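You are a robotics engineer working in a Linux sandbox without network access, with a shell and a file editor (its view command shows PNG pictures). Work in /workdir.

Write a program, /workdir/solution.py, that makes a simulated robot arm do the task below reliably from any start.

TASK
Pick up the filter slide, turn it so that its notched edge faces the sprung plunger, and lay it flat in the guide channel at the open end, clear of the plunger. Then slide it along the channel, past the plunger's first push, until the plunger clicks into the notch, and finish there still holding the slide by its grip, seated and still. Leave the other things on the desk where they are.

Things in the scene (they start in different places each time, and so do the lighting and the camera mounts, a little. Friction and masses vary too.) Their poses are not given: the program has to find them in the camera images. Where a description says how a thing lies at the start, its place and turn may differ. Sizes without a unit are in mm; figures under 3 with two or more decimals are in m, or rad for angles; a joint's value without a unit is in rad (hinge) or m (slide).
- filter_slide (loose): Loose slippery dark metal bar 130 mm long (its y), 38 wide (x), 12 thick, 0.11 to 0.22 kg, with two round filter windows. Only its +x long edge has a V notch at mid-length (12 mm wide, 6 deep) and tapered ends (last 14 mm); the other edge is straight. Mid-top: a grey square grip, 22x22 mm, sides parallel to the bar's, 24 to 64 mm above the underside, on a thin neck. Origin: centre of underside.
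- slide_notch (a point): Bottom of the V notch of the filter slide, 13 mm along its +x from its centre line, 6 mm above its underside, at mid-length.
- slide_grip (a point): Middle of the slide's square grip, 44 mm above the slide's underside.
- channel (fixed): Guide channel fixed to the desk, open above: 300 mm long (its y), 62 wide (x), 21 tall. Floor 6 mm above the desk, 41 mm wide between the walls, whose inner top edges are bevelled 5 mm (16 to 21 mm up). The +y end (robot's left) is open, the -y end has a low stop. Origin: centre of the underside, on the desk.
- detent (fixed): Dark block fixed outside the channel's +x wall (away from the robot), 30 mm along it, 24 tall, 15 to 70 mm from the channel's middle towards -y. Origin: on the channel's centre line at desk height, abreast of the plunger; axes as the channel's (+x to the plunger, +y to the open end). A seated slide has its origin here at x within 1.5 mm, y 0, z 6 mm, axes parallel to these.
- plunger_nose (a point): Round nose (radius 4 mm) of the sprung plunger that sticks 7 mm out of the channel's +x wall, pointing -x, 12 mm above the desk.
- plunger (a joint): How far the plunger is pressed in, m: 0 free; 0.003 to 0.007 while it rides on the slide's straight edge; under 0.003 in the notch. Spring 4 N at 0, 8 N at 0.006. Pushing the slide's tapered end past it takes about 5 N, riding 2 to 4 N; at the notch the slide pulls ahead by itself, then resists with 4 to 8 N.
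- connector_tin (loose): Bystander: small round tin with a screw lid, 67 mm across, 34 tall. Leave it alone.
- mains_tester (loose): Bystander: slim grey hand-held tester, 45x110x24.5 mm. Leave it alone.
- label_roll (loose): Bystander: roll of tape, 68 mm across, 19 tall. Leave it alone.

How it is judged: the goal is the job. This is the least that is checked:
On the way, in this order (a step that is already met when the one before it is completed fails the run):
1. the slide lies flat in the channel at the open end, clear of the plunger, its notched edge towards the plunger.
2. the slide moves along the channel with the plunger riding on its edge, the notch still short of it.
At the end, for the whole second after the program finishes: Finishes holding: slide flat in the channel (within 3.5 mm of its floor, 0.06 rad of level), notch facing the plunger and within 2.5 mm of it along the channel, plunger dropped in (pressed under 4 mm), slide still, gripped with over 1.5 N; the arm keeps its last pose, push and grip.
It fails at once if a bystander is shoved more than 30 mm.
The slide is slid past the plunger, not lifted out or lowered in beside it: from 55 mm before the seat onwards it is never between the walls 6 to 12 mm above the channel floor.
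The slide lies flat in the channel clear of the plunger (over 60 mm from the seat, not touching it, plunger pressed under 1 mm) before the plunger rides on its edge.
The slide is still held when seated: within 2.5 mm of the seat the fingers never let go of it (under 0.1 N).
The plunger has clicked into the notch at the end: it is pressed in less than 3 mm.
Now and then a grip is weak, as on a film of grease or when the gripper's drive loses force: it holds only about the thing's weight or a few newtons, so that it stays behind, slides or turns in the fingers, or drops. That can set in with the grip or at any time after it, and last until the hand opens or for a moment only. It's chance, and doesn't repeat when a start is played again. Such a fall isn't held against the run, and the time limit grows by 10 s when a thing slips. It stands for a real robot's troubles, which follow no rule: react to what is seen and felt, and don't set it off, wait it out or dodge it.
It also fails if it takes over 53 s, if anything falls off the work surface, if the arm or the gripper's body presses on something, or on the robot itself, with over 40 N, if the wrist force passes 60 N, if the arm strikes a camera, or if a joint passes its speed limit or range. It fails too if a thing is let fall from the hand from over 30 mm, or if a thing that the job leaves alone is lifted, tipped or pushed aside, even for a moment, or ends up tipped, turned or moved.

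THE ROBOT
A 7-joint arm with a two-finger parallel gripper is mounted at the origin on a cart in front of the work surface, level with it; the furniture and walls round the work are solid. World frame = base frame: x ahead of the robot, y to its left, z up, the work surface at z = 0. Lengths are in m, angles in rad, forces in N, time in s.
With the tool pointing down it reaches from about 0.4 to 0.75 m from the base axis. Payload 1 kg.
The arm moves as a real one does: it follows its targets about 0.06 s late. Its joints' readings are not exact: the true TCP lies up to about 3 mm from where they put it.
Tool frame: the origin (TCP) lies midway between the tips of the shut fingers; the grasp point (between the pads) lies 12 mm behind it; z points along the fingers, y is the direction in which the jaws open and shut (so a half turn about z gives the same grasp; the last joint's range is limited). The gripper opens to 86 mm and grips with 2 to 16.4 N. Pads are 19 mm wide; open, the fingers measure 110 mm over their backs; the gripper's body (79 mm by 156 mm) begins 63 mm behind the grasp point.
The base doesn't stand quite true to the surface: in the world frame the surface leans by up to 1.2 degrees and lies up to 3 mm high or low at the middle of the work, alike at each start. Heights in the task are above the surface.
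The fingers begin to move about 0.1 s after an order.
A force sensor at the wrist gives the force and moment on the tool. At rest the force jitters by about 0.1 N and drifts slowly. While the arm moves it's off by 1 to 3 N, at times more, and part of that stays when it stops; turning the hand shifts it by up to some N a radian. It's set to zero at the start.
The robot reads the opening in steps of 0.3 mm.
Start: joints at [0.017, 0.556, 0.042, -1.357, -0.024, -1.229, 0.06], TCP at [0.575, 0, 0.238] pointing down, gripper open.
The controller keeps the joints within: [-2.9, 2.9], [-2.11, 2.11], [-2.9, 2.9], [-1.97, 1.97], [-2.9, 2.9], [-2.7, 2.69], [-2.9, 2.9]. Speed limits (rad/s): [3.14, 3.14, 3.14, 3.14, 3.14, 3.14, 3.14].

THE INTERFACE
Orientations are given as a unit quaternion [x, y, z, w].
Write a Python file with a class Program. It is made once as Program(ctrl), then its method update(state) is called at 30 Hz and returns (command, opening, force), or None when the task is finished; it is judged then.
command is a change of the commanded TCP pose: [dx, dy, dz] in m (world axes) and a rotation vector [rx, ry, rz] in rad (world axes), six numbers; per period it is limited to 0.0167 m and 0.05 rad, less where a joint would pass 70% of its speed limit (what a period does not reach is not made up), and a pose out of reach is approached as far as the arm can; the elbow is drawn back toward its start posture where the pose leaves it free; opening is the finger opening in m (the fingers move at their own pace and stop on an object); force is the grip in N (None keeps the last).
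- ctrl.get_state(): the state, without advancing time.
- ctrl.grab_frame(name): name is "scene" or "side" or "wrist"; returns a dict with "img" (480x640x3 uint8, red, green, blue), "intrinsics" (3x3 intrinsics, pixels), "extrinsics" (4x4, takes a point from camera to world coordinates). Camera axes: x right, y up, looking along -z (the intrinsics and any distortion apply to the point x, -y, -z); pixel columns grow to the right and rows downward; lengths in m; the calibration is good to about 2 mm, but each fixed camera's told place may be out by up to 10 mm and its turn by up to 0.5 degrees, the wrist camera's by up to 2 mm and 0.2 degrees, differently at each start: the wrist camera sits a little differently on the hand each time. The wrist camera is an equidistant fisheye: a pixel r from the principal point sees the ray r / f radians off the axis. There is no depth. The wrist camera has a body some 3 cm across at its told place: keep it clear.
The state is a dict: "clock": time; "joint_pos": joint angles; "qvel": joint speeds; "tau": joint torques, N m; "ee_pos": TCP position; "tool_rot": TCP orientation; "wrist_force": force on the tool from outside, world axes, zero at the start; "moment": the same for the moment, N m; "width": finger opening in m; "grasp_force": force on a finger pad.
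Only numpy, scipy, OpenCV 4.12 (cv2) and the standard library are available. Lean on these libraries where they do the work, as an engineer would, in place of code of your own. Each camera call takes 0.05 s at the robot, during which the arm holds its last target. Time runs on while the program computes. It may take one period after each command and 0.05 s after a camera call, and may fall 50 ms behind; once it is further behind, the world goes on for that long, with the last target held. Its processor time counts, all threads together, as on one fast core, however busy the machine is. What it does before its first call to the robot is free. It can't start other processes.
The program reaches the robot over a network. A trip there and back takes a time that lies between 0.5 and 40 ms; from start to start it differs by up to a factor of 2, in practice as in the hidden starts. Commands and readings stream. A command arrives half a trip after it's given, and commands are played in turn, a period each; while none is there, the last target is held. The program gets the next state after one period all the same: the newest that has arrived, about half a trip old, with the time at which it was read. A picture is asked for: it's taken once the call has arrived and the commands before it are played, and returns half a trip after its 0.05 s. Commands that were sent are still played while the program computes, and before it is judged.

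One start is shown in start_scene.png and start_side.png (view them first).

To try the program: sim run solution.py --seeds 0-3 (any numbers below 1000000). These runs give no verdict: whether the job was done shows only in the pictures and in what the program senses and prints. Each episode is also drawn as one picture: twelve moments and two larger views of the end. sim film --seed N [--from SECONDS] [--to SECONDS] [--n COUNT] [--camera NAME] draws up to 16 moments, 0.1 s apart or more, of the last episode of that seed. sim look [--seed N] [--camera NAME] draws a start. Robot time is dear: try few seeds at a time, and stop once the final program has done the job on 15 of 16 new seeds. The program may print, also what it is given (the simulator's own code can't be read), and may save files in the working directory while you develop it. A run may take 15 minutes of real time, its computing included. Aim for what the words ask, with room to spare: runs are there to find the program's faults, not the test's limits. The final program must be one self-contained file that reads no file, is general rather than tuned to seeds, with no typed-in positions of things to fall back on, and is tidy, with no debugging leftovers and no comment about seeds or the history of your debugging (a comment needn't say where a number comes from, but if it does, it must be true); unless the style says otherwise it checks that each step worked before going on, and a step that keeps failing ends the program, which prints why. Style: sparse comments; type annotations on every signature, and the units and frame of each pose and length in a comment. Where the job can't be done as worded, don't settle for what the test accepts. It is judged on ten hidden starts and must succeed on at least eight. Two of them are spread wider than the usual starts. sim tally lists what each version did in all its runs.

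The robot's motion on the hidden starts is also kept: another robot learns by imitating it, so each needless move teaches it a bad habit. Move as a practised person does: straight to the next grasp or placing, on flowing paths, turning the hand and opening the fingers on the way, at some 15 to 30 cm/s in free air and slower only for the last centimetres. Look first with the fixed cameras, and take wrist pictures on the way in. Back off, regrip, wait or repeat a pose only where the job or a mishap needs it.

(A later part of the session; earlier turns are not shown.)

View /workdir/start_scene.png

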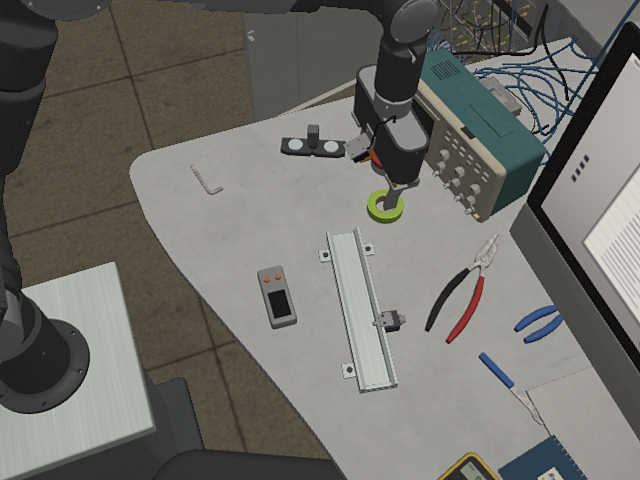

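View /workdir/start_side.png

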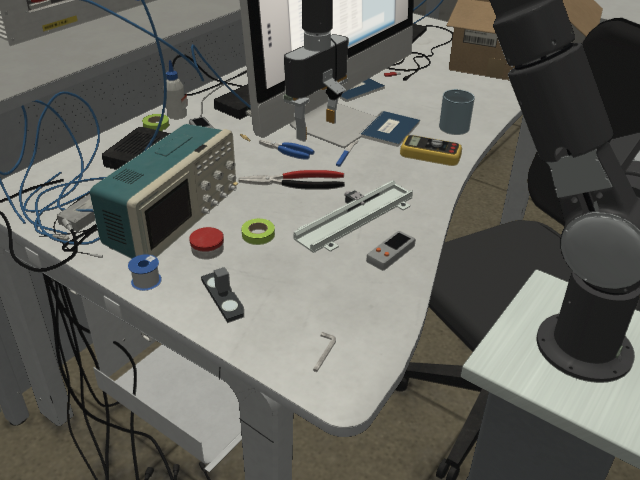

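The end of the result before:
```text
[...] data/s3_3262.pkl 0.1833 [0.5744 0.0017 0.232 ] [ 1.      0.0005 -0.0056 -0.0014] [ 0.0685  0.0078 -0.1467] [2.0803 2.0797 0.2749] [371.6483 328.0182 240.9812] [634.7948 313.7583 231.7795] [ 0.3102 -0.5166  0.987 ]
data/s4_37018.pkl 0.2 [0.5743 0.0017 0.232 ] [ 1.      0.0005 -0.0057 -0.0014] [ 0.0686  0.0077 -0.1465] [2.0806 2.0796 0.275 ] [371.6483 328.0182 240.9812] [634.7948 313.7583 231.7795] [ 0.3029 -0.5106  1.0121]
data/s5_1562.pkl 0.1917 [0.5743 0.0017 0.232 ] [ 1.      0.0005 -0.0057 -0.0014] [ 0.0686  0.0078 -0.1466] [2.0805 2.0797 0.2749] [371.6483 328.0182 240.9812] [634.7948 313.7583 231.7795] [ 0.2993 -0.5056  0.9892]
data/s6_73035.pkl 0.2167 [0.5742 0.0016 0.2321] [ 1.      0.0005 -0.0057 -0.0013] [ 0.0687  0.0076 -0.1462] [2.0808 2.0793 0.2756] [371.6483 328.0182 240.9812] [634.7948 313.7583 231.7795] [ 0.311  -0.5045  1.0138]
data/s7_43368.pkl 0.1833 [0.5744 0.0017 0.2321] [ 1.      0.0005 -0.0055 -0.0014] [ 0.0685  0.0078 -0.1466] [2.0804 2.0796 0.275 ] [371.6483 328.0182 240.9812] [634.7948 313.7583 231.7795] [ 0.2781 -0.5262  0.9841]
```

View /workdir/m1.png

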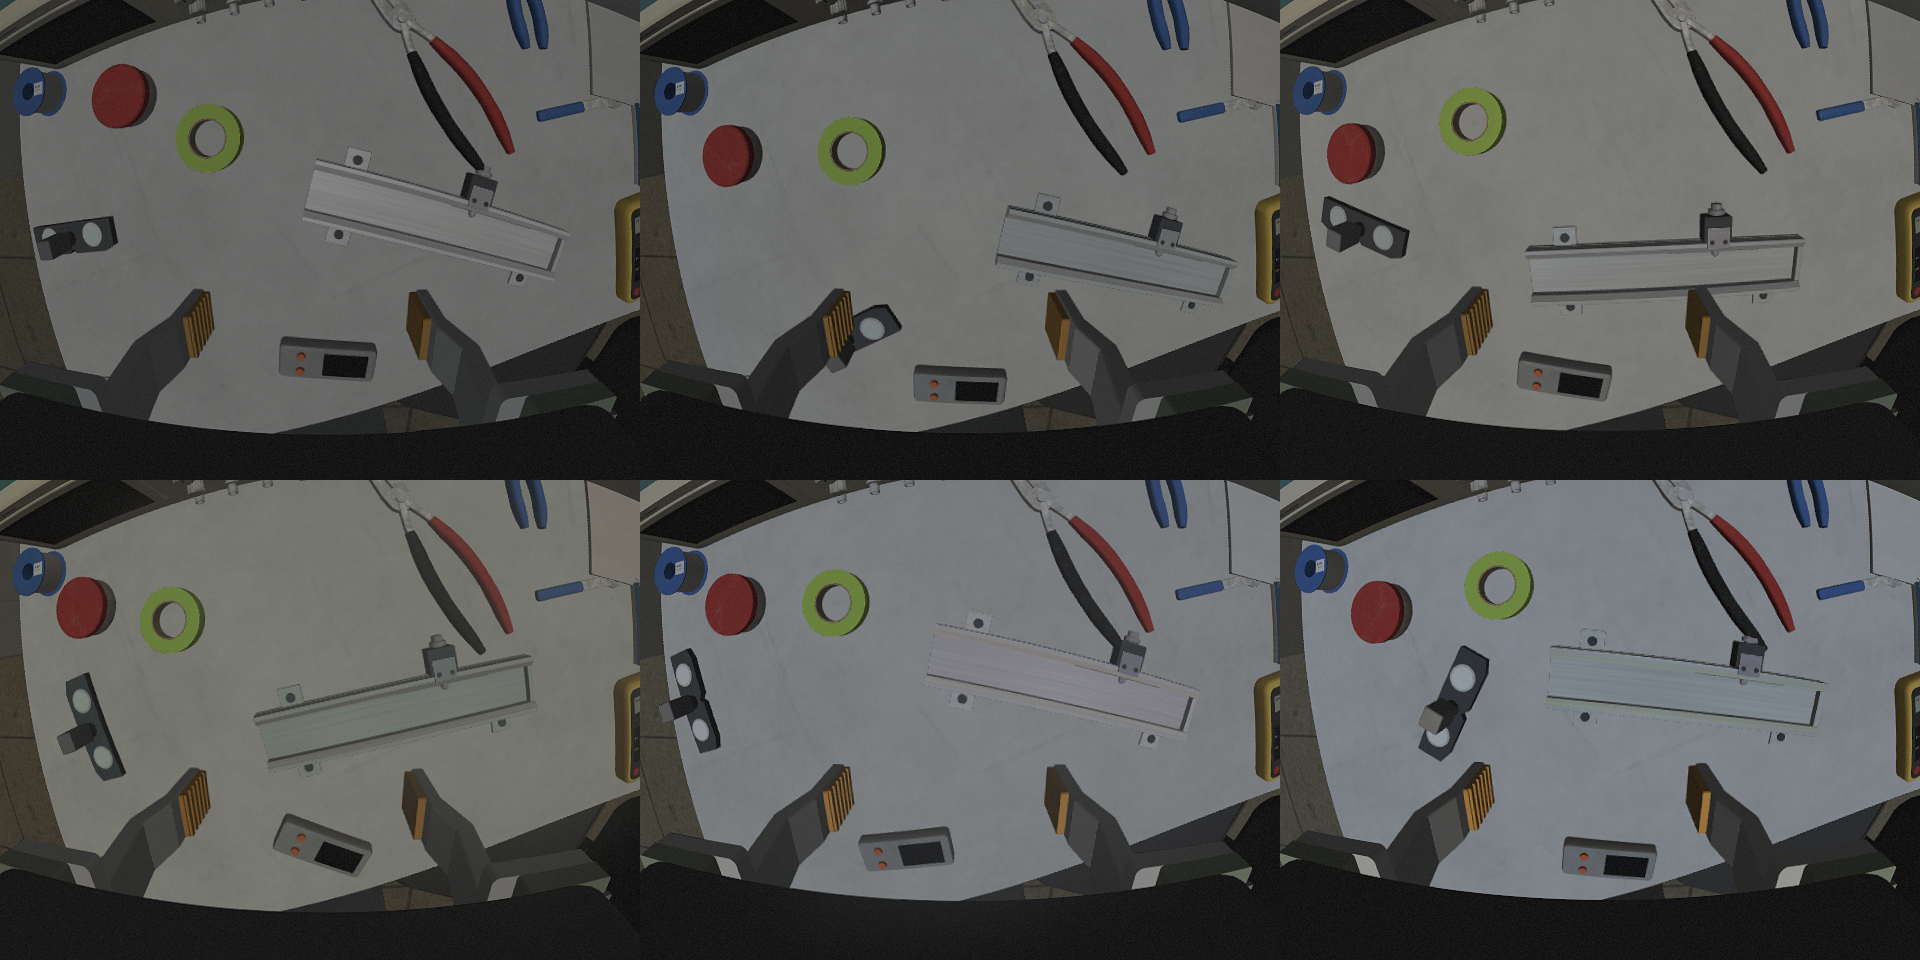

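```bash
cd /workdir; cat > u.py <<'E'
import pickle,glob,numpy as np,cv2
from scipy.spatial.transform import Rotation as R
np.set_printoptions(precision=4,suppress=True,linewidth=160)
def proj(f,P,fish):
    E=f['extrinsics'];K=f['intrinsics']
    c=(P-E[:3,3])@E[:3,:3]*[1,-1,-1]
    if fish:
        r=np.hypot(c[...,0],c[...,1])+1e-12; s=np.arctan2(r,c[...,2])/r
    else: s=1/c[...,2]
    return np.stack([K[0,0]*c[...,0]*s+K[0,2],K[1,1]*c[...,1]*s+K[1,2]],-1)
def top(f,fish,x0,x1,y0,y1,z,res):
    X,Y=np.meshgrid(np.arange(x1,x0,-res),np.arange(y1,y0,-res),indexing='ij')
    uv=proj(f,np.stack([X,Y,X*0+z],-1),fish).astype(np.float32)
    return cv2.remap(f['img'],uv,None,cv2.INTER_CUBIC)[:,:,::-1]
D=[pickle.load(open(f,'rb')) for f in sorted(glob.glob('data/s*.pkl'))]
E
python3 -c "
from u import *
o=[np.hstack([top(D[i][n],n=='wrist',.25,.8,-.35,.45,0.006,.00125) for n in ('scene','side','wrist')]) for i in (0,3,7)]
cv2.imwrite('m1.png',np.vstack(o))
o=[cv2.resize(D[i]['wrist']['img'][130:330,x:x+320,::-1],None,fx=4,fy=4,interpolation=cv2.INTER_CUBIC) for i,x in ((2,230),(4,270))]
cv2.imwrite('m2.png',cv2.convertScaleAbs(np.vstack(o),alpha=1.6))
"
```

View /workdir/m1.png

View /workdir/m2.png

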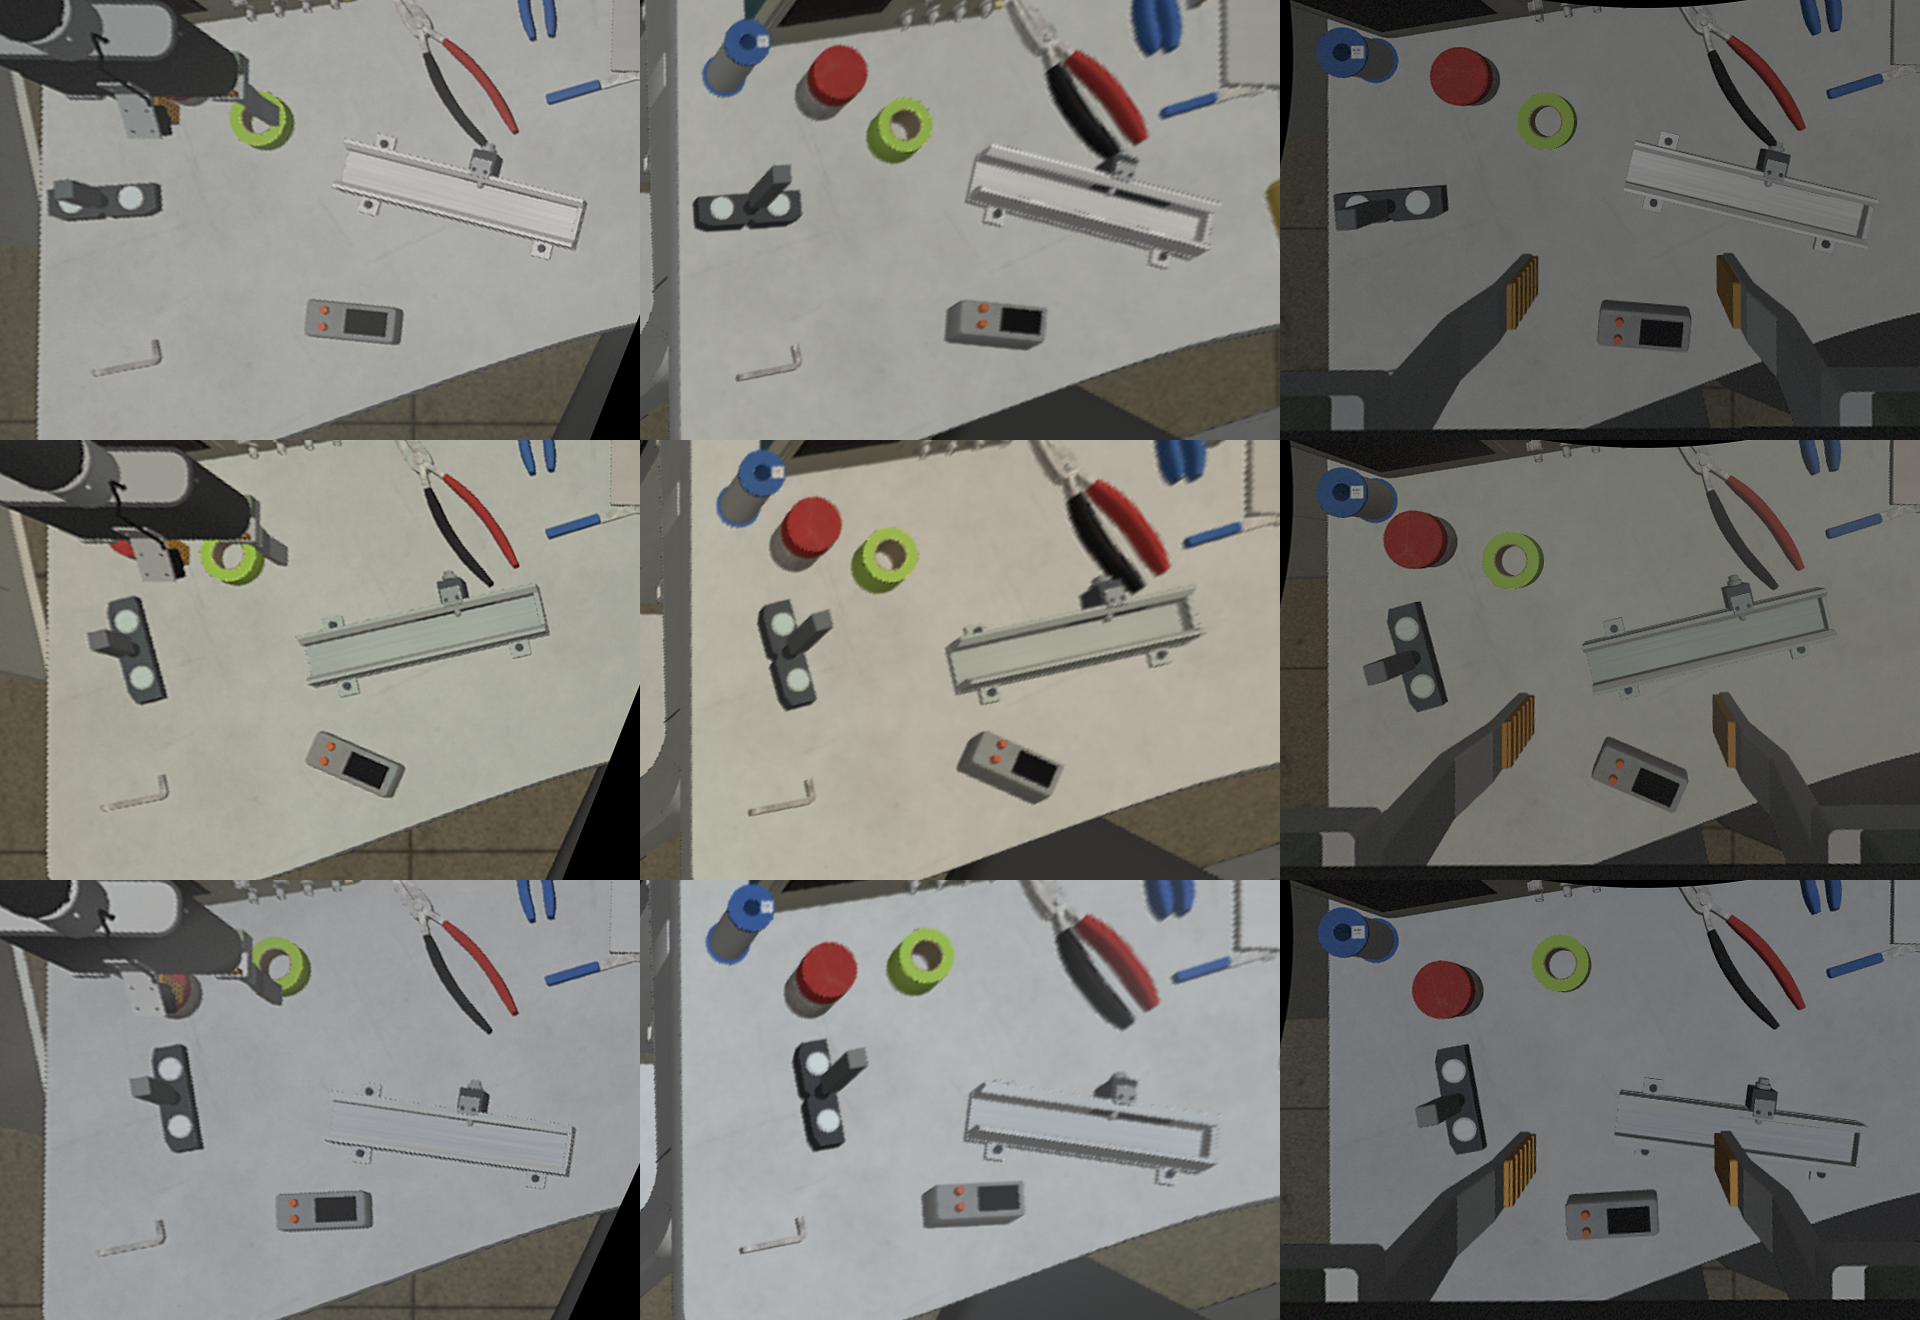

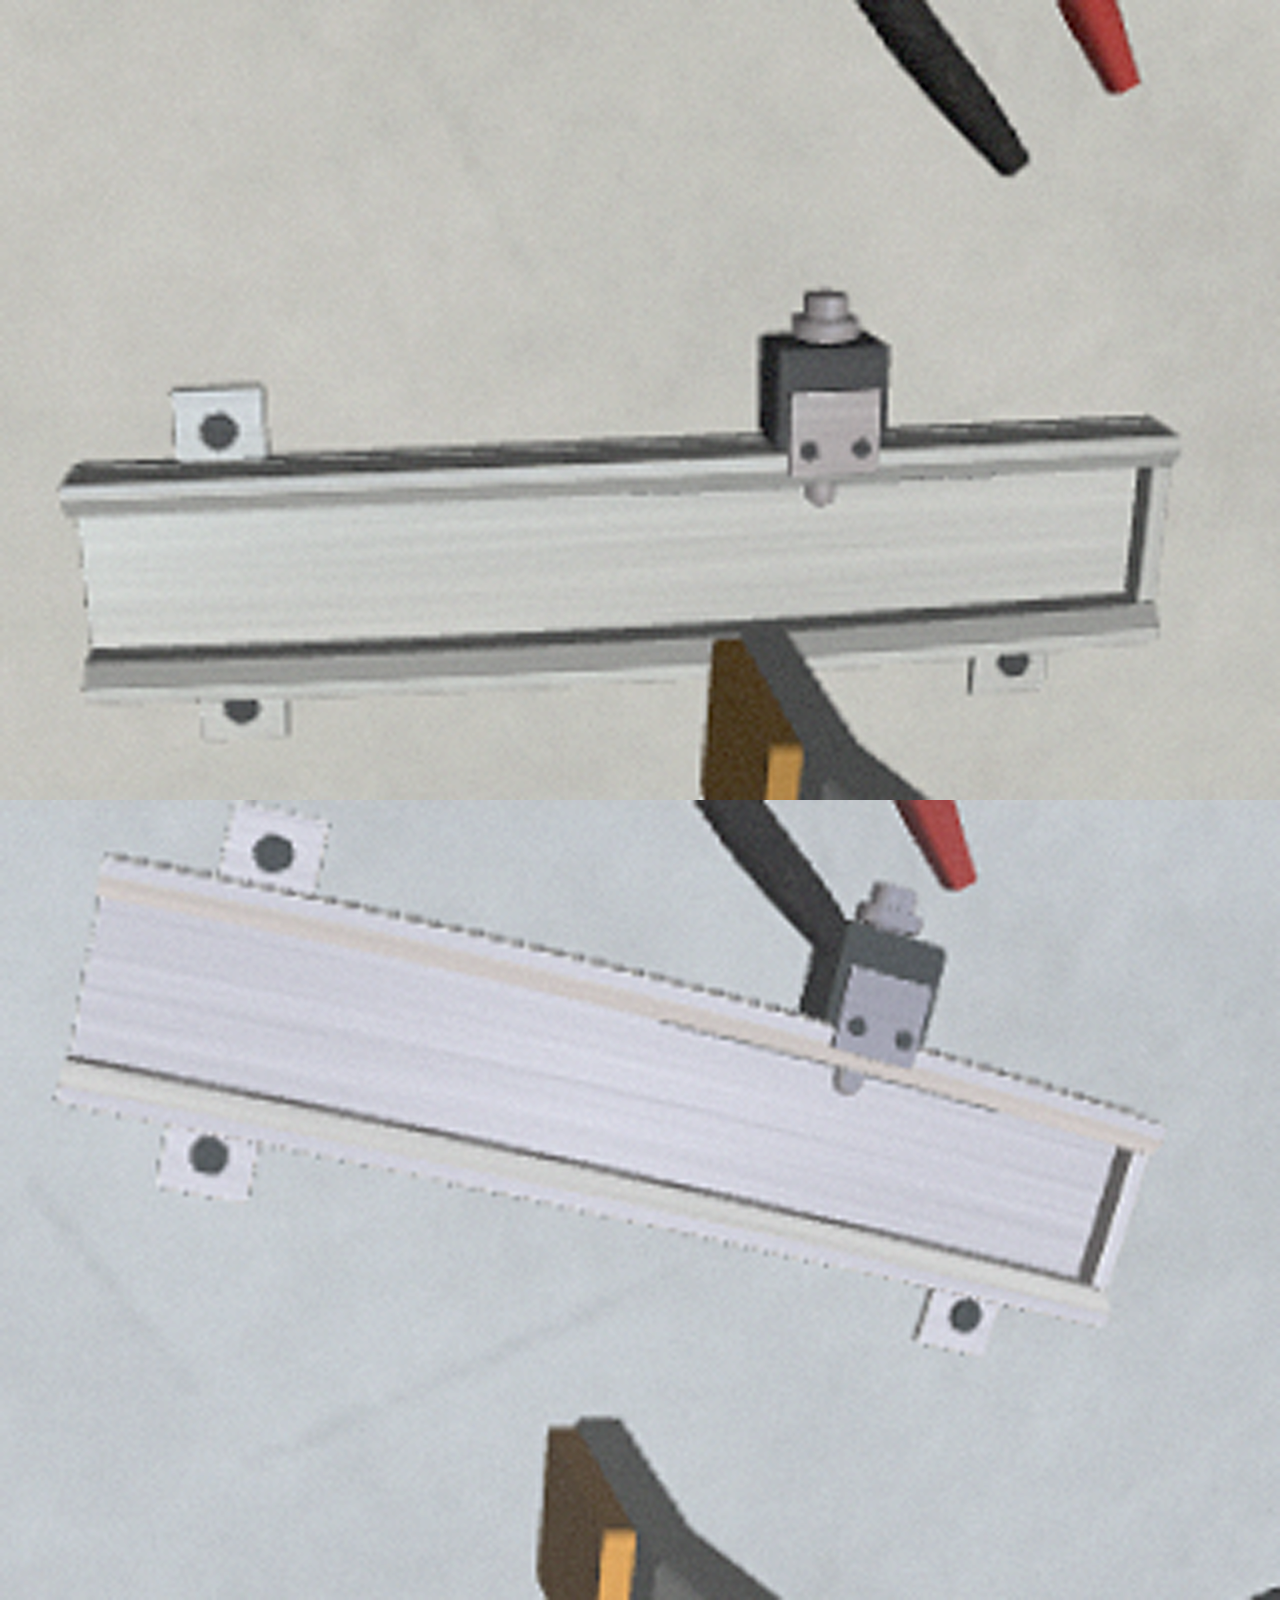

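```bash
cd /workdir; cat > explore.py <<'E'
import pickle, numpy as np
from scipy.spatial.transform import Rotation as R
class Program:
    def __init__(s, ctrl):
        s.c=ctrl; s.log=[]; s.fr=[]; s.g=s.run(); s.p=np.array([.575,0,.238,0.]); s.w=.085; s.f=16
    def go(s,q,T):
        a=s.p.copy(); q=np.array(q,float); n=int(T*30)
        for i in range(1,n+1):
            t=i/n; p=a+(q-a)*(10*t**3-15*t**4+6*t**5); d=p-s.p; s.p=p
            yield [d[0],d[1],d[2],0,0,d[3]]
    def wait(s,n):
        for i in range(n): yield [0]*6
    def snap(s):
        f=s.c.grab_frame('wrist'); f['state']=s.st; f['after']=s.c.get_state(); s.fr.append(f)
    def run(s):
        yield from s.wait(20); s.snap()
        for q,T in (([.49,-.03,.06,-.25],1.3),([.50,-.16,.05,-.25],1),([.57,-.17,.05,-.25],.8),([.55,-.10,.06,1.3],2.1),([.53,.27,.11,1.3],2.2),([.55,.28,.09,2.9],2.1),([.55,.319,.085,3.1],.7)):
            yield from s.go(q,T); yield from s.wait(12); s.snap()
        g=s.go([.5,.2,.12,2.2],1.4)
        for i,c in enumerate(g):
            if i==20: s.snap()
            yield c
        s.w=0.022; yield from s.wait(25); s.snap()
        pickle.dump((s.log,s.fr),open('/workdir/data/e0.pkl','wb'))
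    def update(s,st):
        s.st=st; s.log.append((s.p.copy(),st))
        c=next(s.g,None)
        return None if c is None else (c,s.w,s.f)
E
sim run explore.py --seeds 0; python3 -c "
from u import *
log,fr=pickle.load(open('data/e0.pkl','rb'))
for i,(p,s) in enumerate(log):
  if i%6==0 or i>len(log)-55:
    r=(R.from_quat(s['tool_rot'])*R.from_euler('xz',[np.pi,p[3]]).inv()).as_rotvec()
    print(i,round(s['clock'],3),p,(s['ee_pos']-p[:3])*1e3,r,s['wrist_force'].round(1),round(s['joint_pos'][6],2),round(s['width'],4))
cv2.imwrite('m1.png',cv2.convertScaleAbs(np.vstack([np.hstack([f['img'][:,:,::-1] for f in fr[i:i+3]]) for i in (1,4,7)]),alpha=1.5))
"
```

View /workdir/m1.png

```text
seed 0: ran (18.1 s, 0.11 s of it while the program computed)
  peaks (forces smoothed over 0.04 s; joint_speed as a share of its limit): {'wrist_N': 3.64, 'joint_speed': 0.4}
seed 0 drawn, picture: /workdir/pics/film_9_0.png
1 run
0 0.0 [0.575 0.    0.238 0.   ] [-1.0479  1.6896 -6.307 ] [0.0028 0.0123 0.001 ] [0. 0. 0.] 0.06 0.0855
6 0.192 [0.575 0.    0.238 0.   ] [-0.6995  1.6801 -5.9478] [0.0028 0.0112 0.001 ] [-0.3  0.3  0.4] 0.06 0.0852
12 0.392 [0.575 0.    0.238 0.   ] [-0.5847  1.6726 -5.8394] [0.0028 0.0109 0.001 ] [-0.3 -0.3  0.5] 0.06 0.0849
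18 0.592 [0.575 0.    0.238 0.   ] [-0.6094  1.5879 -5.7362] [0.0026 0.0108 0.0009] [-0.4 -0.1 -0.1] 0.06 0.0849
24 0.875 [ 0.5742 -0.0003  0.2364 -0.0023] [ 0.2924  1.8165 -3.9385] [0.0026 0.0104 0.0032] [ 0.1 -0.   0.5] 0.06 0.0849
30 1.075 [ 0.5656 -0.0033  0.2184 -0.0276] [7.1437 2.4339 7.5269] [0.0011 0.0009 0.0157] [0.1 0.9 1.2] 0.07 0.0849
36 1.275 [ 0.5465 -0.0101  0.1783 -0.0838] [10.4941  3.0256 17.7576] [ 0.0008 -0.0031  0.0253] [-0.4  0.1  0.8] 0.09 0.0849
42 1.475 [ 0.5224 -0.0186  0.1278 -0.1547] [12.2095  3.2411 22.916 ] [ 0.0007 -0.0085  0.0284] [0.3 0.3 0.8] 0.13 0.0849
48 1.675 [ 0.5019 -0.0258  0.0849 -0.215 ] [ 9.7745  2.4671 17.3564] [ 0.0008 -0.0066  0.0221] [ 0.1 -0.8  0.1] 0.15 0.0849
54 1.875 [ 0.4915 -0.0295  0.0631 -0.2457] [5.4247 1.3586 7.919 ] [ 0.001  -0.0048  0.0108] [ 0.7 -0.3 -0.1] 0.17 0.0849
60 2.075 [ 0.49 -0.03  0.06 -0.25] [1.8874 0.1346 1.7454] [ 0.0004 -0.0034  0.0016] [ 0.4 -0.3 -0.1] 0.17 0.0849
66 2.275 [ 0.49 -0.03  0.06 -0.25] [ 1.2351 -0.253   1.5081] [ 0.0002 -0.0029 -0.    ] [0.3 0.1 0.4] 0.17 0.0849
72 2.55 [ 0.49 -0.03  0.06 -0.25] [0.2067 0.1431 0.5455] [ 0.0001 -0.0003  0.0004] [ 0.6 -0.2  0.2] 0.17 0.0849
78 2.75 [ 0.4909 -0.0413  0.0591 -0.25  ] [-0.7921 10.5659  0.9069] [0.0009 0.0004 0.0041] [ 1.   1.4 -0. ] 0.17 0.0849
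84 2.95 [ 0.4938 -0.0789  0.0562 -0.25  ] [-4.8328 16.6408  0.6683] [-0.0008  0.0036 -0.0047] [1.3 0.3 1.2] 0.11 0.0849
90 3.15 [ 0.4974 -0.126   0.0526 -0.25  ] [-5.2628 15.1666  0.699 ] [-0.0018  0.0038 -0.0087] [ 1.  -0.   0.1] 0.03 0.0849
96 3.35 [ 0.4996 -0.1554  0.0504 -0.25  ] [-5.3094  4.3502 -0.3699] [-0.0025  0.0046 -0.0123] [ 0.3 -2.1  0.5] -0.03 0.0849
102 3.55 [ 0.5  -0.16  0.05 -0.25] [-1.9652 -0.8157 -0.2642] [-0.0004  0.0021 -0.0048] [ 0.6 -0.5  0. ] -0.05 0.0849
108 3.75 [ 0.5  -0.16  0.05 -0.25] [-0.8835  0.2101 -0.0801] [ 0.0003  0.0016 -0.0008] [ 0.4 -0.4 -0.1] -0.05 0.0849
114 4.033 [ 0.5  -0.16  0.05 -0.25] [-0.1614  0.7568  0.0074] [0.0004 0.0009 0.0012] [0.3 0.  0.5] -0.05 0.0849
120 4.233 [ 0.5107 -0.1615  0.05   -0.25  ] [-7.0692  0.8962  1.5115] [-0.0004  0.0001  0.0023] [-0.  -1.1  1. ] -0.05 0.0849
126 4.433 [ 0.5404 -0.1658  0.05   -0.25  ] [-12.0657   1.846    1.1617] [-0.     -0.0006  0.002 ] [-0.2  0.   0.4] -0.03 0.0849
132 4.633 [ 0.5655 -0.1694  0.05   -0.25  ] [-6.3187  1.1159  0.3755] [ 0.0001 -0.0016  0.0024] [ 1.5 -0.   0.1] -0.01 0.0849
138 4.833 [ 0.57 -0.17  0.05 -0.25] [ 0.0638  0.105  -0.0441] [ 0.0003 -0.      0.0012] [ 0.7 -0.3  0.2] -0.0 0.0849
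144 5.033 [ 0.57 -0.17  0.05 -0.25] [-0.2663  0.0302 -0.0562] [0.0004 0.0013 0.0003] [ 0.3 -0.2  0.1] 0.0 0.0849
150 5.308 [ 0.57   -0.17    0.05   -0.2499] [ 0.148  -0.071  -0.1039] [0.0002 0.0008 0.0001] [ 0.6 -0.5  0.3] 0.0 0.0849
156 5.508 [ 0.5698 -0.1692  0.0501 -0.2321] [ 0.588  -0.7002 -0.3578] [ 0.0002  0.001  -0.0139] [ 0.3 -0.7  0.5] 0.0 0.0849
162 5.708 [ 0.5687 -0.1656  0.0506 -0.1525] [ 0.3496 -1.7465 -1.3738] [ 0.0006  0.0028 -0.0382] [ 1.  -1.1  0.8] -0.04 0.0849
168 5.908 [ 0.5667 -0.1584  0.0517  0.006 ] [ 0.9087 -3.2941 -0.9801] [ 0.0001  0.0019 -0.0676] [ 0.6 -0.9  0.8] -0.14 0.0849
174 6.108 [ 0.5638 -0.1482  0.0531  0.2336] [ 1.2801 -4.4889 -0.9275] [-0.0001  0.0016 -0.0914] [-0.1  0.2  0.7] -0.3 0.0849
180 6.308 [ 0.5603 -0.136   0.0549  0.5019] [ 1.5085 -5.1764 -0.7626] [-0.0004  0.0012 -0.1032] [-2.1 -1.   0.4] -0.49 0.0849
186 6.508 [ 0.5568 -0.1238  0.0566  0.7736] [ 1.4963 -5.1251 -0.5549] [-0.0005  0.001  -0.1007] [-3.5 -0.9 -0.1] -0.71 0.0849
192 6.708 [ 0.5537 -0.1131  0.0581  1.0103] [ 1.345  -4.4979 -0.2518] [-0.0007  0.0006 -0.0843] [-0.8 -0.6  1.4] -0.91 0.0849
198 6.908 [ 0.5515 -0.1053  0.0592  1.1816] [ 1.0154 -3.2769  0.009 ] [-0.0007  0.0005 -0.0578] [-3.1 -0.6  1.3] -1.07 0.0849
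204 7.108 [ 0.5503 -0.1012  0.0598  1.274 ] [ 0.5449 -2.7782  0.2644] [-0.0004  0.0003 -0.0302] [-2.8 -0.5  0.8] -1.17 0.0849
210 7.308 [ 0.55   -0.1     0.06    1.2995] [ 1.2613 -0.5214  0.3918] [ 0.0008 -0.0015 -0.0025] [-2.1 -1.3  0.5] -1.22 0.0849
216 7.508 [ 0.55 -0.1   0.06  1.3 ] [-2.2927 -0.2719  0.0309] [-0.0001  0.0036  0.001 ] [-2.6 -1.3  0.4] -1.24 0.0849
222 7.708 [ 0.55 -0.1   0.06  1.3 ] [-0.2305  0.2685  1.9689] [-0.0008 -0.0016  0.0014] [-2.5 -0.9  0.3] -1.25 0.0849
228 7.992 [ 0.55   -0.0992  0.0601  1.3   ] [ 0.057  -0.7743  1.6879] [-0.0006 -0.0014  0.0001] [-3.2 -1.8  0.4] -1.27 0.0849
234 8.192 [ 0.5495 -0.0899  0.0614  1.3   ] [ 0.1896 -5.7215 -0.0141] [-0.0004 -0.0002 -0.0004] [-2.8 -1.4  0.7] -1.27 0.0849
240 8.392 [ 0.5481 -0.0646  0.0648  1.3   ] [  2.5071 -11.7898  -3.3276] [ 0.0009  0.0003 -0.0002] [-2.2 -2.   1. ] -1.25 0.0849
246 8.592 [ 0.5458 -0.0223  0.0705  1.3   ] [  2.7418 -17.3505  -4.034 ] [0.0009 0.0005 0.0003] [-2.7 -2.  -0.5] -1.2 0.0849
252 8.792 [0.5428 0.0332 0.078  1.3   ] [  3.8955 -20.8595  -4.4322] [ 0.0015 -0.0025  0.0013] [-1.3 -1.5  0.3] -1.12 0.0849
258 8.992 [0.5394 0.0955 0.0864 1.3   ] [ -0.7978 -22.2312  -6.7047] [0.0005 0.0061 0.003 ] [-3.4 -2.9  1.8] -1.02 0.0849
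264 9.192 [0.5361 0.1564 0.0946 1.3   ] [ -0.5678 -20.2103  -5.1502] [0.0007 0.0034 0.0044] [-2.3 -2.9 -0. ] -0.92 0.0849
270 9.392 [0.5333 0.2082 0.1016 1.3   ] [  0.4768 -15.0272  -0.8039] [ 0.003  -0.0038  0.0056] [-3.8 -1.6  1.4] -0.83 0.0849
276 9.592 [0.5314 0.245  0.1066 1.3   ] [-0.3733 -9.254  -0.2702] [ 0.0026 -0.0028  0.0054] [-1.2 -1.5  1.3] -0.76 0.0849
282 9.792 [0.5303 0.2646 0.1093 1.3   ] [-0.5278 -3.4215 -0.0476] [ 0.0017 -0.0008  0.0037] [-3.  -0.8  0.6] -0.72 0.0849
288 9.992 [0.53   0.2699 0.11   1.3   ] [-0.0835 -0.7067  0.2818] [ 0.0002 -0.      0.0005] [-3.1 -1.2  0.3] -0.71 0.0849
294 10.192 [0.53 0.27 0.11 1.3 ] [ 0.2086 -0.8228  0.4437] [-0.0005  0.0001 -0.004 ] [-2.6 -1.2  0.6] -0.71 0.0849
300 10.392 [0.53 0.27 0.11 1.3 ] [ 0.0731 -0.2348  0.4783] [-0.      0.0001 -0.0015] [-2.7 -1.4  0.4] -0.71 0.0849
306 10.667 [0.53   0.27   0.11   1.3037] [-0.0272 -0.0444  0.5291] [-0.      0.     -0.0034] [-2.4 -1.6  0.8] -0.72 0.0849
312 10.867 [0.5306 0.2703 0.1094 1.3497] [-0.4647 -0.2101  0.824 ] [-0.      0.0001 -0.0248] [-3.2 -1.7  0.7] -0.74 0.0849
318 11.067 [0.5322 0.2711 0.1078 1.4724] [-0.9499 -0.1412  1.8568] [-0.0006 -0.0009 -0.0563] [-2.5 -1.7  0. ] -0.83 0.0849
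324 11.267 [0.5347 0.2723 0.1053 1.6743] [0.1553 0.6534 3.2887] [ 0.0009 -0.0035 -0.0847] [-3.6 -2.2  1. ] -0.98 0.0849
330 11.467 [0.5379 0.274  0.1021 1.9347] [0.8746 0.7856 4.0885] [ 0.0017 -0.005  -0.104 ] [-3.2 -3.1 -1. ] -1.19 0.0849
336 11.667 [0.5415 0.2757 0.0985 2.2185] [1.1693 0.6503 4.0363] [ 0.0021 -0.0056 -0.1094] [-2.8 -4.2  1. ] -1.43 0.0849
342 11.867 [0.5448 0.2774 0.0952 2.4855] [1.411  0.4206 3.6983] [ 0.0019 -0.0054 -0.0997] [-3.7 -4.2  0.3] -1.68 0.0849
348 12.067 [0.5475 0.2787 0.0925 2.6991] [1.6932 0.3694 3.2335] [ 0.0017 -0.0051 -0.0772] [-1.7 -4.4  0.2] -1.89 0.0849
354 12.267 [0.5492 0.2796 0.0908 2.8356] [1.4192 0.0839 2.3257] [ 0.0007 -0.0038 -0.0472] [-2.3 -4.   0.2] -2.05 0.0849
360 12.467 [0.5499 0.28   0.0901 2.8929] [ 0.066  -0.2744  0.7754] [-0.0008 -0.0004 -0.016 ] [-1.7 -3.9  0.7] -2.13 0.0849
366 12.667 [0.55 0.28 0.09 2.9 ] [-0.1886 -0.6123  0.3917] [-0.0012  0.0011 -0.0005] [-1.5 -4.7  0.4] -2.17 0.0849
372 12.867 [0.55 0.28 0.09 2.9 ] [-0.2334 -0.4859  0.4783] [-0.001   0.0011 -0.0001] [-1.4 -4.7  0.6] -2.18 0.0849
378 13.15 [0.55   0.28   0.09   2.9002] [-0.1969  0.1602  0.5128] [-0.0003  0.0002  0.0002] [-1.1 -4.8  0.5] -2.2 0.0849
384 13.35 [0.55   0.2882 0.089  2.942 ] [ 0.9739 -5.9772  1.3715] [-0.     -0.0018 -0.0261] [-0.9 -5.4  0.9] -2.22 0.0849
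390 13.55 [0.55   0.3079 0.0864 3.043 ] [ 0.6607 -9.6563  1.1597] [-0.0001 -0.0001 -0.045 ] [-1.6 -4.5  0.4] -2.28 0.0849
396 13.75 [0.55   0.3187 0.085  3.0985] [-0.071  -2.4814 -0.0349] [ 0.0006  0.0006 -0.0147] [-1.  -4.1  0.5] -2.34 0.0849
402 13.95 [0.55  0.319 0.085 3.1  ] [-0.5959  2.4375  0.4939] [ 0.0019 -0.0005  0.0047] [-2.  -4.5  0.6] -2.35 0.0849
408 14.15 [0.55  0.319 0.085 3.1  ] [ 0.2489 -0.1314  0.601 ] [-0.0001 -0.0004  0.0005] [-1.1 -4.6  0.5] -2.36 0.0849
414 14.425 [0.5496 0.3181 0.0853 3.0933] [0.2701 0.6421 0.2244] [-0.0003  0.0004  0.0058] [-1.1 -5.   0.4] -2.37 0.0849
420 14.625 [0.5454 0.3081 0.0882 3.0178] [ 3.7085  7.0556 -3.3167] [0.0017 0.0007 0.0401] [-0.4 -4.2  0.3] -2.35 0.0849
424 14.758 [0.5395 0.294  0.0923 2.9111] [ 4.2197  9.2133 -5.3644] [-0.0005  0.0037  0.0641] [-1.2 -4.3  0.7] -2.3 0.0849
425 14.792 [0.5377 0.2897 0.0936 2.8783] [ 4.6926 10.1946 -5.2834] [-0.0002  0.0031  0.0698] [-1.  -4.6  1.1] -2.28 0.0849
426 14.825 [0.5357 0.2851 0.095  2.8434] [ 4.9256 10.9151 -5.3614] [-0.0002  0.0031  0.0749] [-2.5 -3.9  0.7] -2.27 0.0849
427 14.858 [0.5337 0.2802 0.0964 2.8069] [ 5.1672 11.526  -5.4487] [-0.0001  0.0031  0.0794] [-2.4 -4.9 -0.6] -2.24 0.0849
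428 14.892 [0.5316 0.2752 0.0979 2.7689] [ 5.3812 12.0158 -5.4958] [-0.0001  0.003   0.0832] [-2.1 -5.4 -0.5] -2.22 0.0849
429 14.925 [0.5294 0.2701 0.0994 2.7299] [ 5.5487 12.3562 -5.5337] [-0.0002  0.003   0.0862] [-1.7 -5.5 -0.5] -2.2 0.0849
430 14.958 [0.5272 0.2648 0.1009 2.6901] [ 5.7311 12.6219 -5.4822] [-0.0003  0.0029  0.0885] [-2.4 -4.8  1.3] -2.18 0.0849
431 15.075 [0.525  0.2595 0.1025 2.65  ] [ 3.2215  2.416  -1.304 ] [-0.0049  0.0022  0.0412] [-3.5 -6.4  1.9] -2.12 0.0849
432 15.108 [0.5228 0.2542 0.1041 2.6099] [ 7.6061  8.7012 -2.6929] [-0.0004 -0.0037  0.0705] [-0.6 -3.6  2.2] -2.11 0.0849
433 15.142 [0.5206 0.2489 0.1056 2.5701] [ 8.7387 14.3498 -4.8887] [ 0.0047 -0.005   0.0852] [ 0.1 -1.2 -0.2] -2.1 0.0849
434 15.175 [0.5184 0.2438 0.1071 2.5311] [ 5.3173 15.9813 -6.2749] [0.0037 0.0027 0.0909] [-2.6 -1.9 -0.3] -2.07 0.0849
435 15.208 [0.5163 0.2388 0.1086 2.4931] [ 2.9549 15.7146 -6.2993] [0.0018 0.0073 0.0915] [-4.9 -4.2  0.2] -2.05 0.0849
436 15.242 [0.5143 0.2339 0.11   2.4566] [ 3.9065 14.8698 -5.4619] [0.0018 0.0045 0.089 ] [-2.  -2.6 -0.5] -2.02 0.0849
437 15.275 [0.5123 0.2293 0.1114 2.4217] [ 5.6157 13.1722 -4.4469] [0.0014 0.0006 0.0842] [-1.2 -3.8  0.1] -2.0 0.0849
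438 15.308 [0.5105 0.225  0.1127 2.3889] [ 6.1172 11.0259 -3.762 ] [ 0.0001 -0.0003  0.0782] [-3.2 -4.6 -0.2] -1.98 0.0849
439 15.342 [0.5088 0.2209 0.1138 2.3583] [ 5.8091  9.5586 -3.393 ] [-0.0007  0.0001  0.0727] [-3.1 -5.3 -0.6] -1.95 0.0849
440 15.375 [0.5072 0.2172 0.1149 2.3302] [ 5.3203  9.0404 -3.1938] [-0.0005  0.0004  0.0677] [-1.7 -5.6  1. ] -1.93 0.0849
441 15.408 [0.5058 0.2139 0.1159 2.3048] [ 4.7781  8.9198 -2.9794] [0.     0.0004 0.063 ] [-2.5 -4.8  1.6] -1.91 0.0849
442 15.442 [0.5046 0.2109 0.1168 2.2822] [ 4.222   8.6852 -2.7135] [0.0005 0.0006 0.0578] [-2.2 -3.8  1. ] -1.9 0.0849
443 15.475 [0.5035 0.2083 0.1176 2.2625] [ 3.8591  8.0564 -2.3837] [0.0007 0.0004 0.0518] [-2.8 -4.   0.8] -1.88 0.0849
444 15.508 [0.5025 0.2061 0.1182 2.2458] [ 3.6128  7.0587 -2.0277] [0.0007 0.0002 0.0452] [-2.6 -4.1  0.6] -1.87 0.0849
445 15.542 [0.5018 0.2042 0.1188 2.2319] [ 3.3618  5.8625 -1.6844] [0.0003 0.0001 0.0384] [-3.1 -4.6  0.5] -1.85 0.0849
446 15.575 [0.5012 0.2028 0.1192 2.2209] [ 3.0749  4.7538 -1.3972] [ 0.0001 -0.      0.0316] [-2.8 -4.9  0.9] -1.84 0.0849
447 15.608 [0.5007 0.2017 0.1195 2.2126] [ 2.7652  3.8729 -1.1135] [ 0.0001 -0.0001  0.0252] [-1.7 -4.   0.9] -1.83 0.0849
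448 15.642 [0.5004 0.2009 0.1197 2.2067] [ 2.3916  3.1569 -0.8929] [ 0.0003 -0.0002  0.0192] [-1.4 -4.1  0.2] -1.82 0.0849
449 15.675 [0.5002 0.2004 0.1199 2.2029] [ 1.8655  2.482  -0.6526] [ 0.0003 -0.0001  0.0139] [-1.9 -3.7  0.3] -1.82 0.0849
450 15.708 [0.5001 0.2001 0.12   2.2009] [ 1.3591  1.8965 -0.4431] [0.0003 0.0001 0.0094] [-2.1 -3.5  1.3] -1.81 0.0849
451 15.742 [0.5    0.2    0.12   2.2001] [ 0.9921  1.3749 -0.2295] [0.0003 0.0002 0.0057] [-2.  -3.6  0.8] -1.81 0.0849
452 15.775 [0.5  0.2  0.12 2.2 ] [ 0.7801  1.0407 -0.0588] [0.0003 0.     0.0033] [-2.5 -3.3  0.3] -1.81 0.0849
453 15.808 [0.5  0.2  0.12 2.2 ] [0.5856 0.9407 0.0332] [ 0.0003 -0.      0.0021] [-2.7 -3.5  0.4] -1.81 0.0849
454 15.842 [0.5  0.2  0.12 2.2 ] [0.4182 1.0338 0.0883] [ 0.0005 -0.      0.0017] [-2.8 -3.2  0.3] -1.81 0.0849
455 15.875 [0.5  0.2  0.12 2.2 ] [0.2417 1.1626 0.1073] [0.0006 0.     0.0015] [-2.8 -3.2  0.4] -1.81 0.0849
456 15.908 [0.5  0.2  0.12 2.2 ] [0.103  1.1655 0.1533] [0.0007 0.0001 0.0012] [-2.9 -2.9  0.2] -1.81 0.0846
457 15.942 [0.5  0.2  0.12 2.2 ] [0.0324 0.9693 0.1939] [0.0005 0.0002 0.0007] [-2.8 -2.9  0.3] -1.81 0.0819
458 15.975 [0.5  0.2  0.12 2.2 ] [-0.0175  0.7219  0.2618] [0.0003 0.0001 0.0002] [-2.7 -3.   0.3] -1.81 0.0777
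459 16.008 [0.5  0.2  0.12 2.2 ] [-0.0493  0.639   0.3301] [ 0.0003  0.0001 -0.0001] [-2.8 -3.2  0.6] -1.81 0.0724
460 16.042 [0.5  0.2  0.12 2.2 ] [-0.1602  0.7239  0.3888] [ 0.0004  0.0001 -0.0002] [-2.6 -3.5  0.5] -1.81 0.0667
461 16.075 [0.5  0.2  0.12 2.2 ] [-0.253   0.817   0.4663] [ 0.0006  0.     -0.0004] [-2.6 -3.2  0.5] -1.8 0.061
462 16.108 [0.5  0.2  0.12 2.2 ] [-0.358   0.8925  0.4805] [ 0.0007  0.0001 -0.0004] [-2.8 -3.1  0.5] -1.8 0.055
463 16.142 [0.5  0.2  0.12 2.2 ] [-0.4317  0.8277  0.5257] [ 0.0007  0.0001 -0.0007] [-2.7 -3.1  0.3] -1.8 0.0487
464 16.175 [0.5  0.2  0.12 2.2 ] [-0.4057  0.6663  0.5946] [ 0.0006 -0.     -0.0011] [-2.8 -3.2  0.4] -1.8 0.0428
465 16.208 [0.5  0.2  0.12 2.2 ] [-0.452   0.5444  0.6253] [ 0.0004  0.     -0.0014] [-2.7 -3.4  0.2] -1.8 0.0368
466 16.242 [0.5  0.2  0.12 2.2 ] [-0.4136  0.3757  0.6563] [-0.0001 -0.0002 -0.0011] [-2.6 -3.4  0.5] -1.8 0.0308
467 16.275 [0.5  0.2  0.12 2.2 ] [-0.338   0.2043  0.7109] [-0.0004 -0.0004 -0.001 ] [-2.7 -3.3  0.5] -1.8 0.0263
468 16.308 [0.5  0.2  0.12 2.2 ] [-0.196  -0.0903  0.7825] [-0.0008 -0.0007 -0.0011] [-2.8 -3.8  0.7] -1.8 0.0242
469 16.342 [0.5  0.2  0.12 2.2 ] [-0.1211 -0.3658  0.7606] [-0.0009 -0.0006 -0.0014] [-2.9 -3.6  0.6] -1.8 0.023
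470 16.375 [0.5  0.2  0.12 2.2 ] [-0.0526 -0.439   0.7236] [-0.0009 -0.0005 -0.0013] [-3.1 -3.7  0.6] -1.8 0.0224
471 16.408 [0.5  0.2  0.12 2.2 ] [-0.0675 -0.3318  0.6876] [-0.0007 -0.0004 -0.0011] [-3.1 -3.6  0.6] -1.8 0.0221
472 16.442 [0.5  0.2  0.12 2.2 ] [-0.1241 -0.1791  0.6289] [-0.0006 -0.0002 -0.0009] [-3.2 -3.6  0.4] -1.8 0.0221
473 16.475 [0.5  0.2  0.12 2.2 ] [-0.1585 -0.0242  0.6017] [-0.0004 -0.0001 -0.0006] [-2.7 -3.2  0.5] -1.8 0.0221
474 16.508 [0.5  0.2  0.12 2.2 ] [-0.1859  0.0759  0.5462] [-0.0002  0.     -0.0003] [-2.6 -3.2  0.4] -1.8 0.0221
475 16.542 [0.5  0.2  0.12 2.2 ] [-0.1527  0.058   0.5553] [-0.0002  0.     -0.0003] [-2.7 -3.3  0.4] -1.8 0.0221
476 16.575 [0.5  0.2  0.12 2.2 ] [-0.1168 -0.0383  0.5442] [-0.0002  0.0001 -0.0004] [-2.7 -3.3  0.4] -1.8 0.0221
477 16.608 [0.5  0.2  0.12 2.2 ] [-0.085  -0.1213  0.5561] [-0.0003  0.0001 -0.0005] [-2.5 -3.3  0.3] -1.8 0.0221
```

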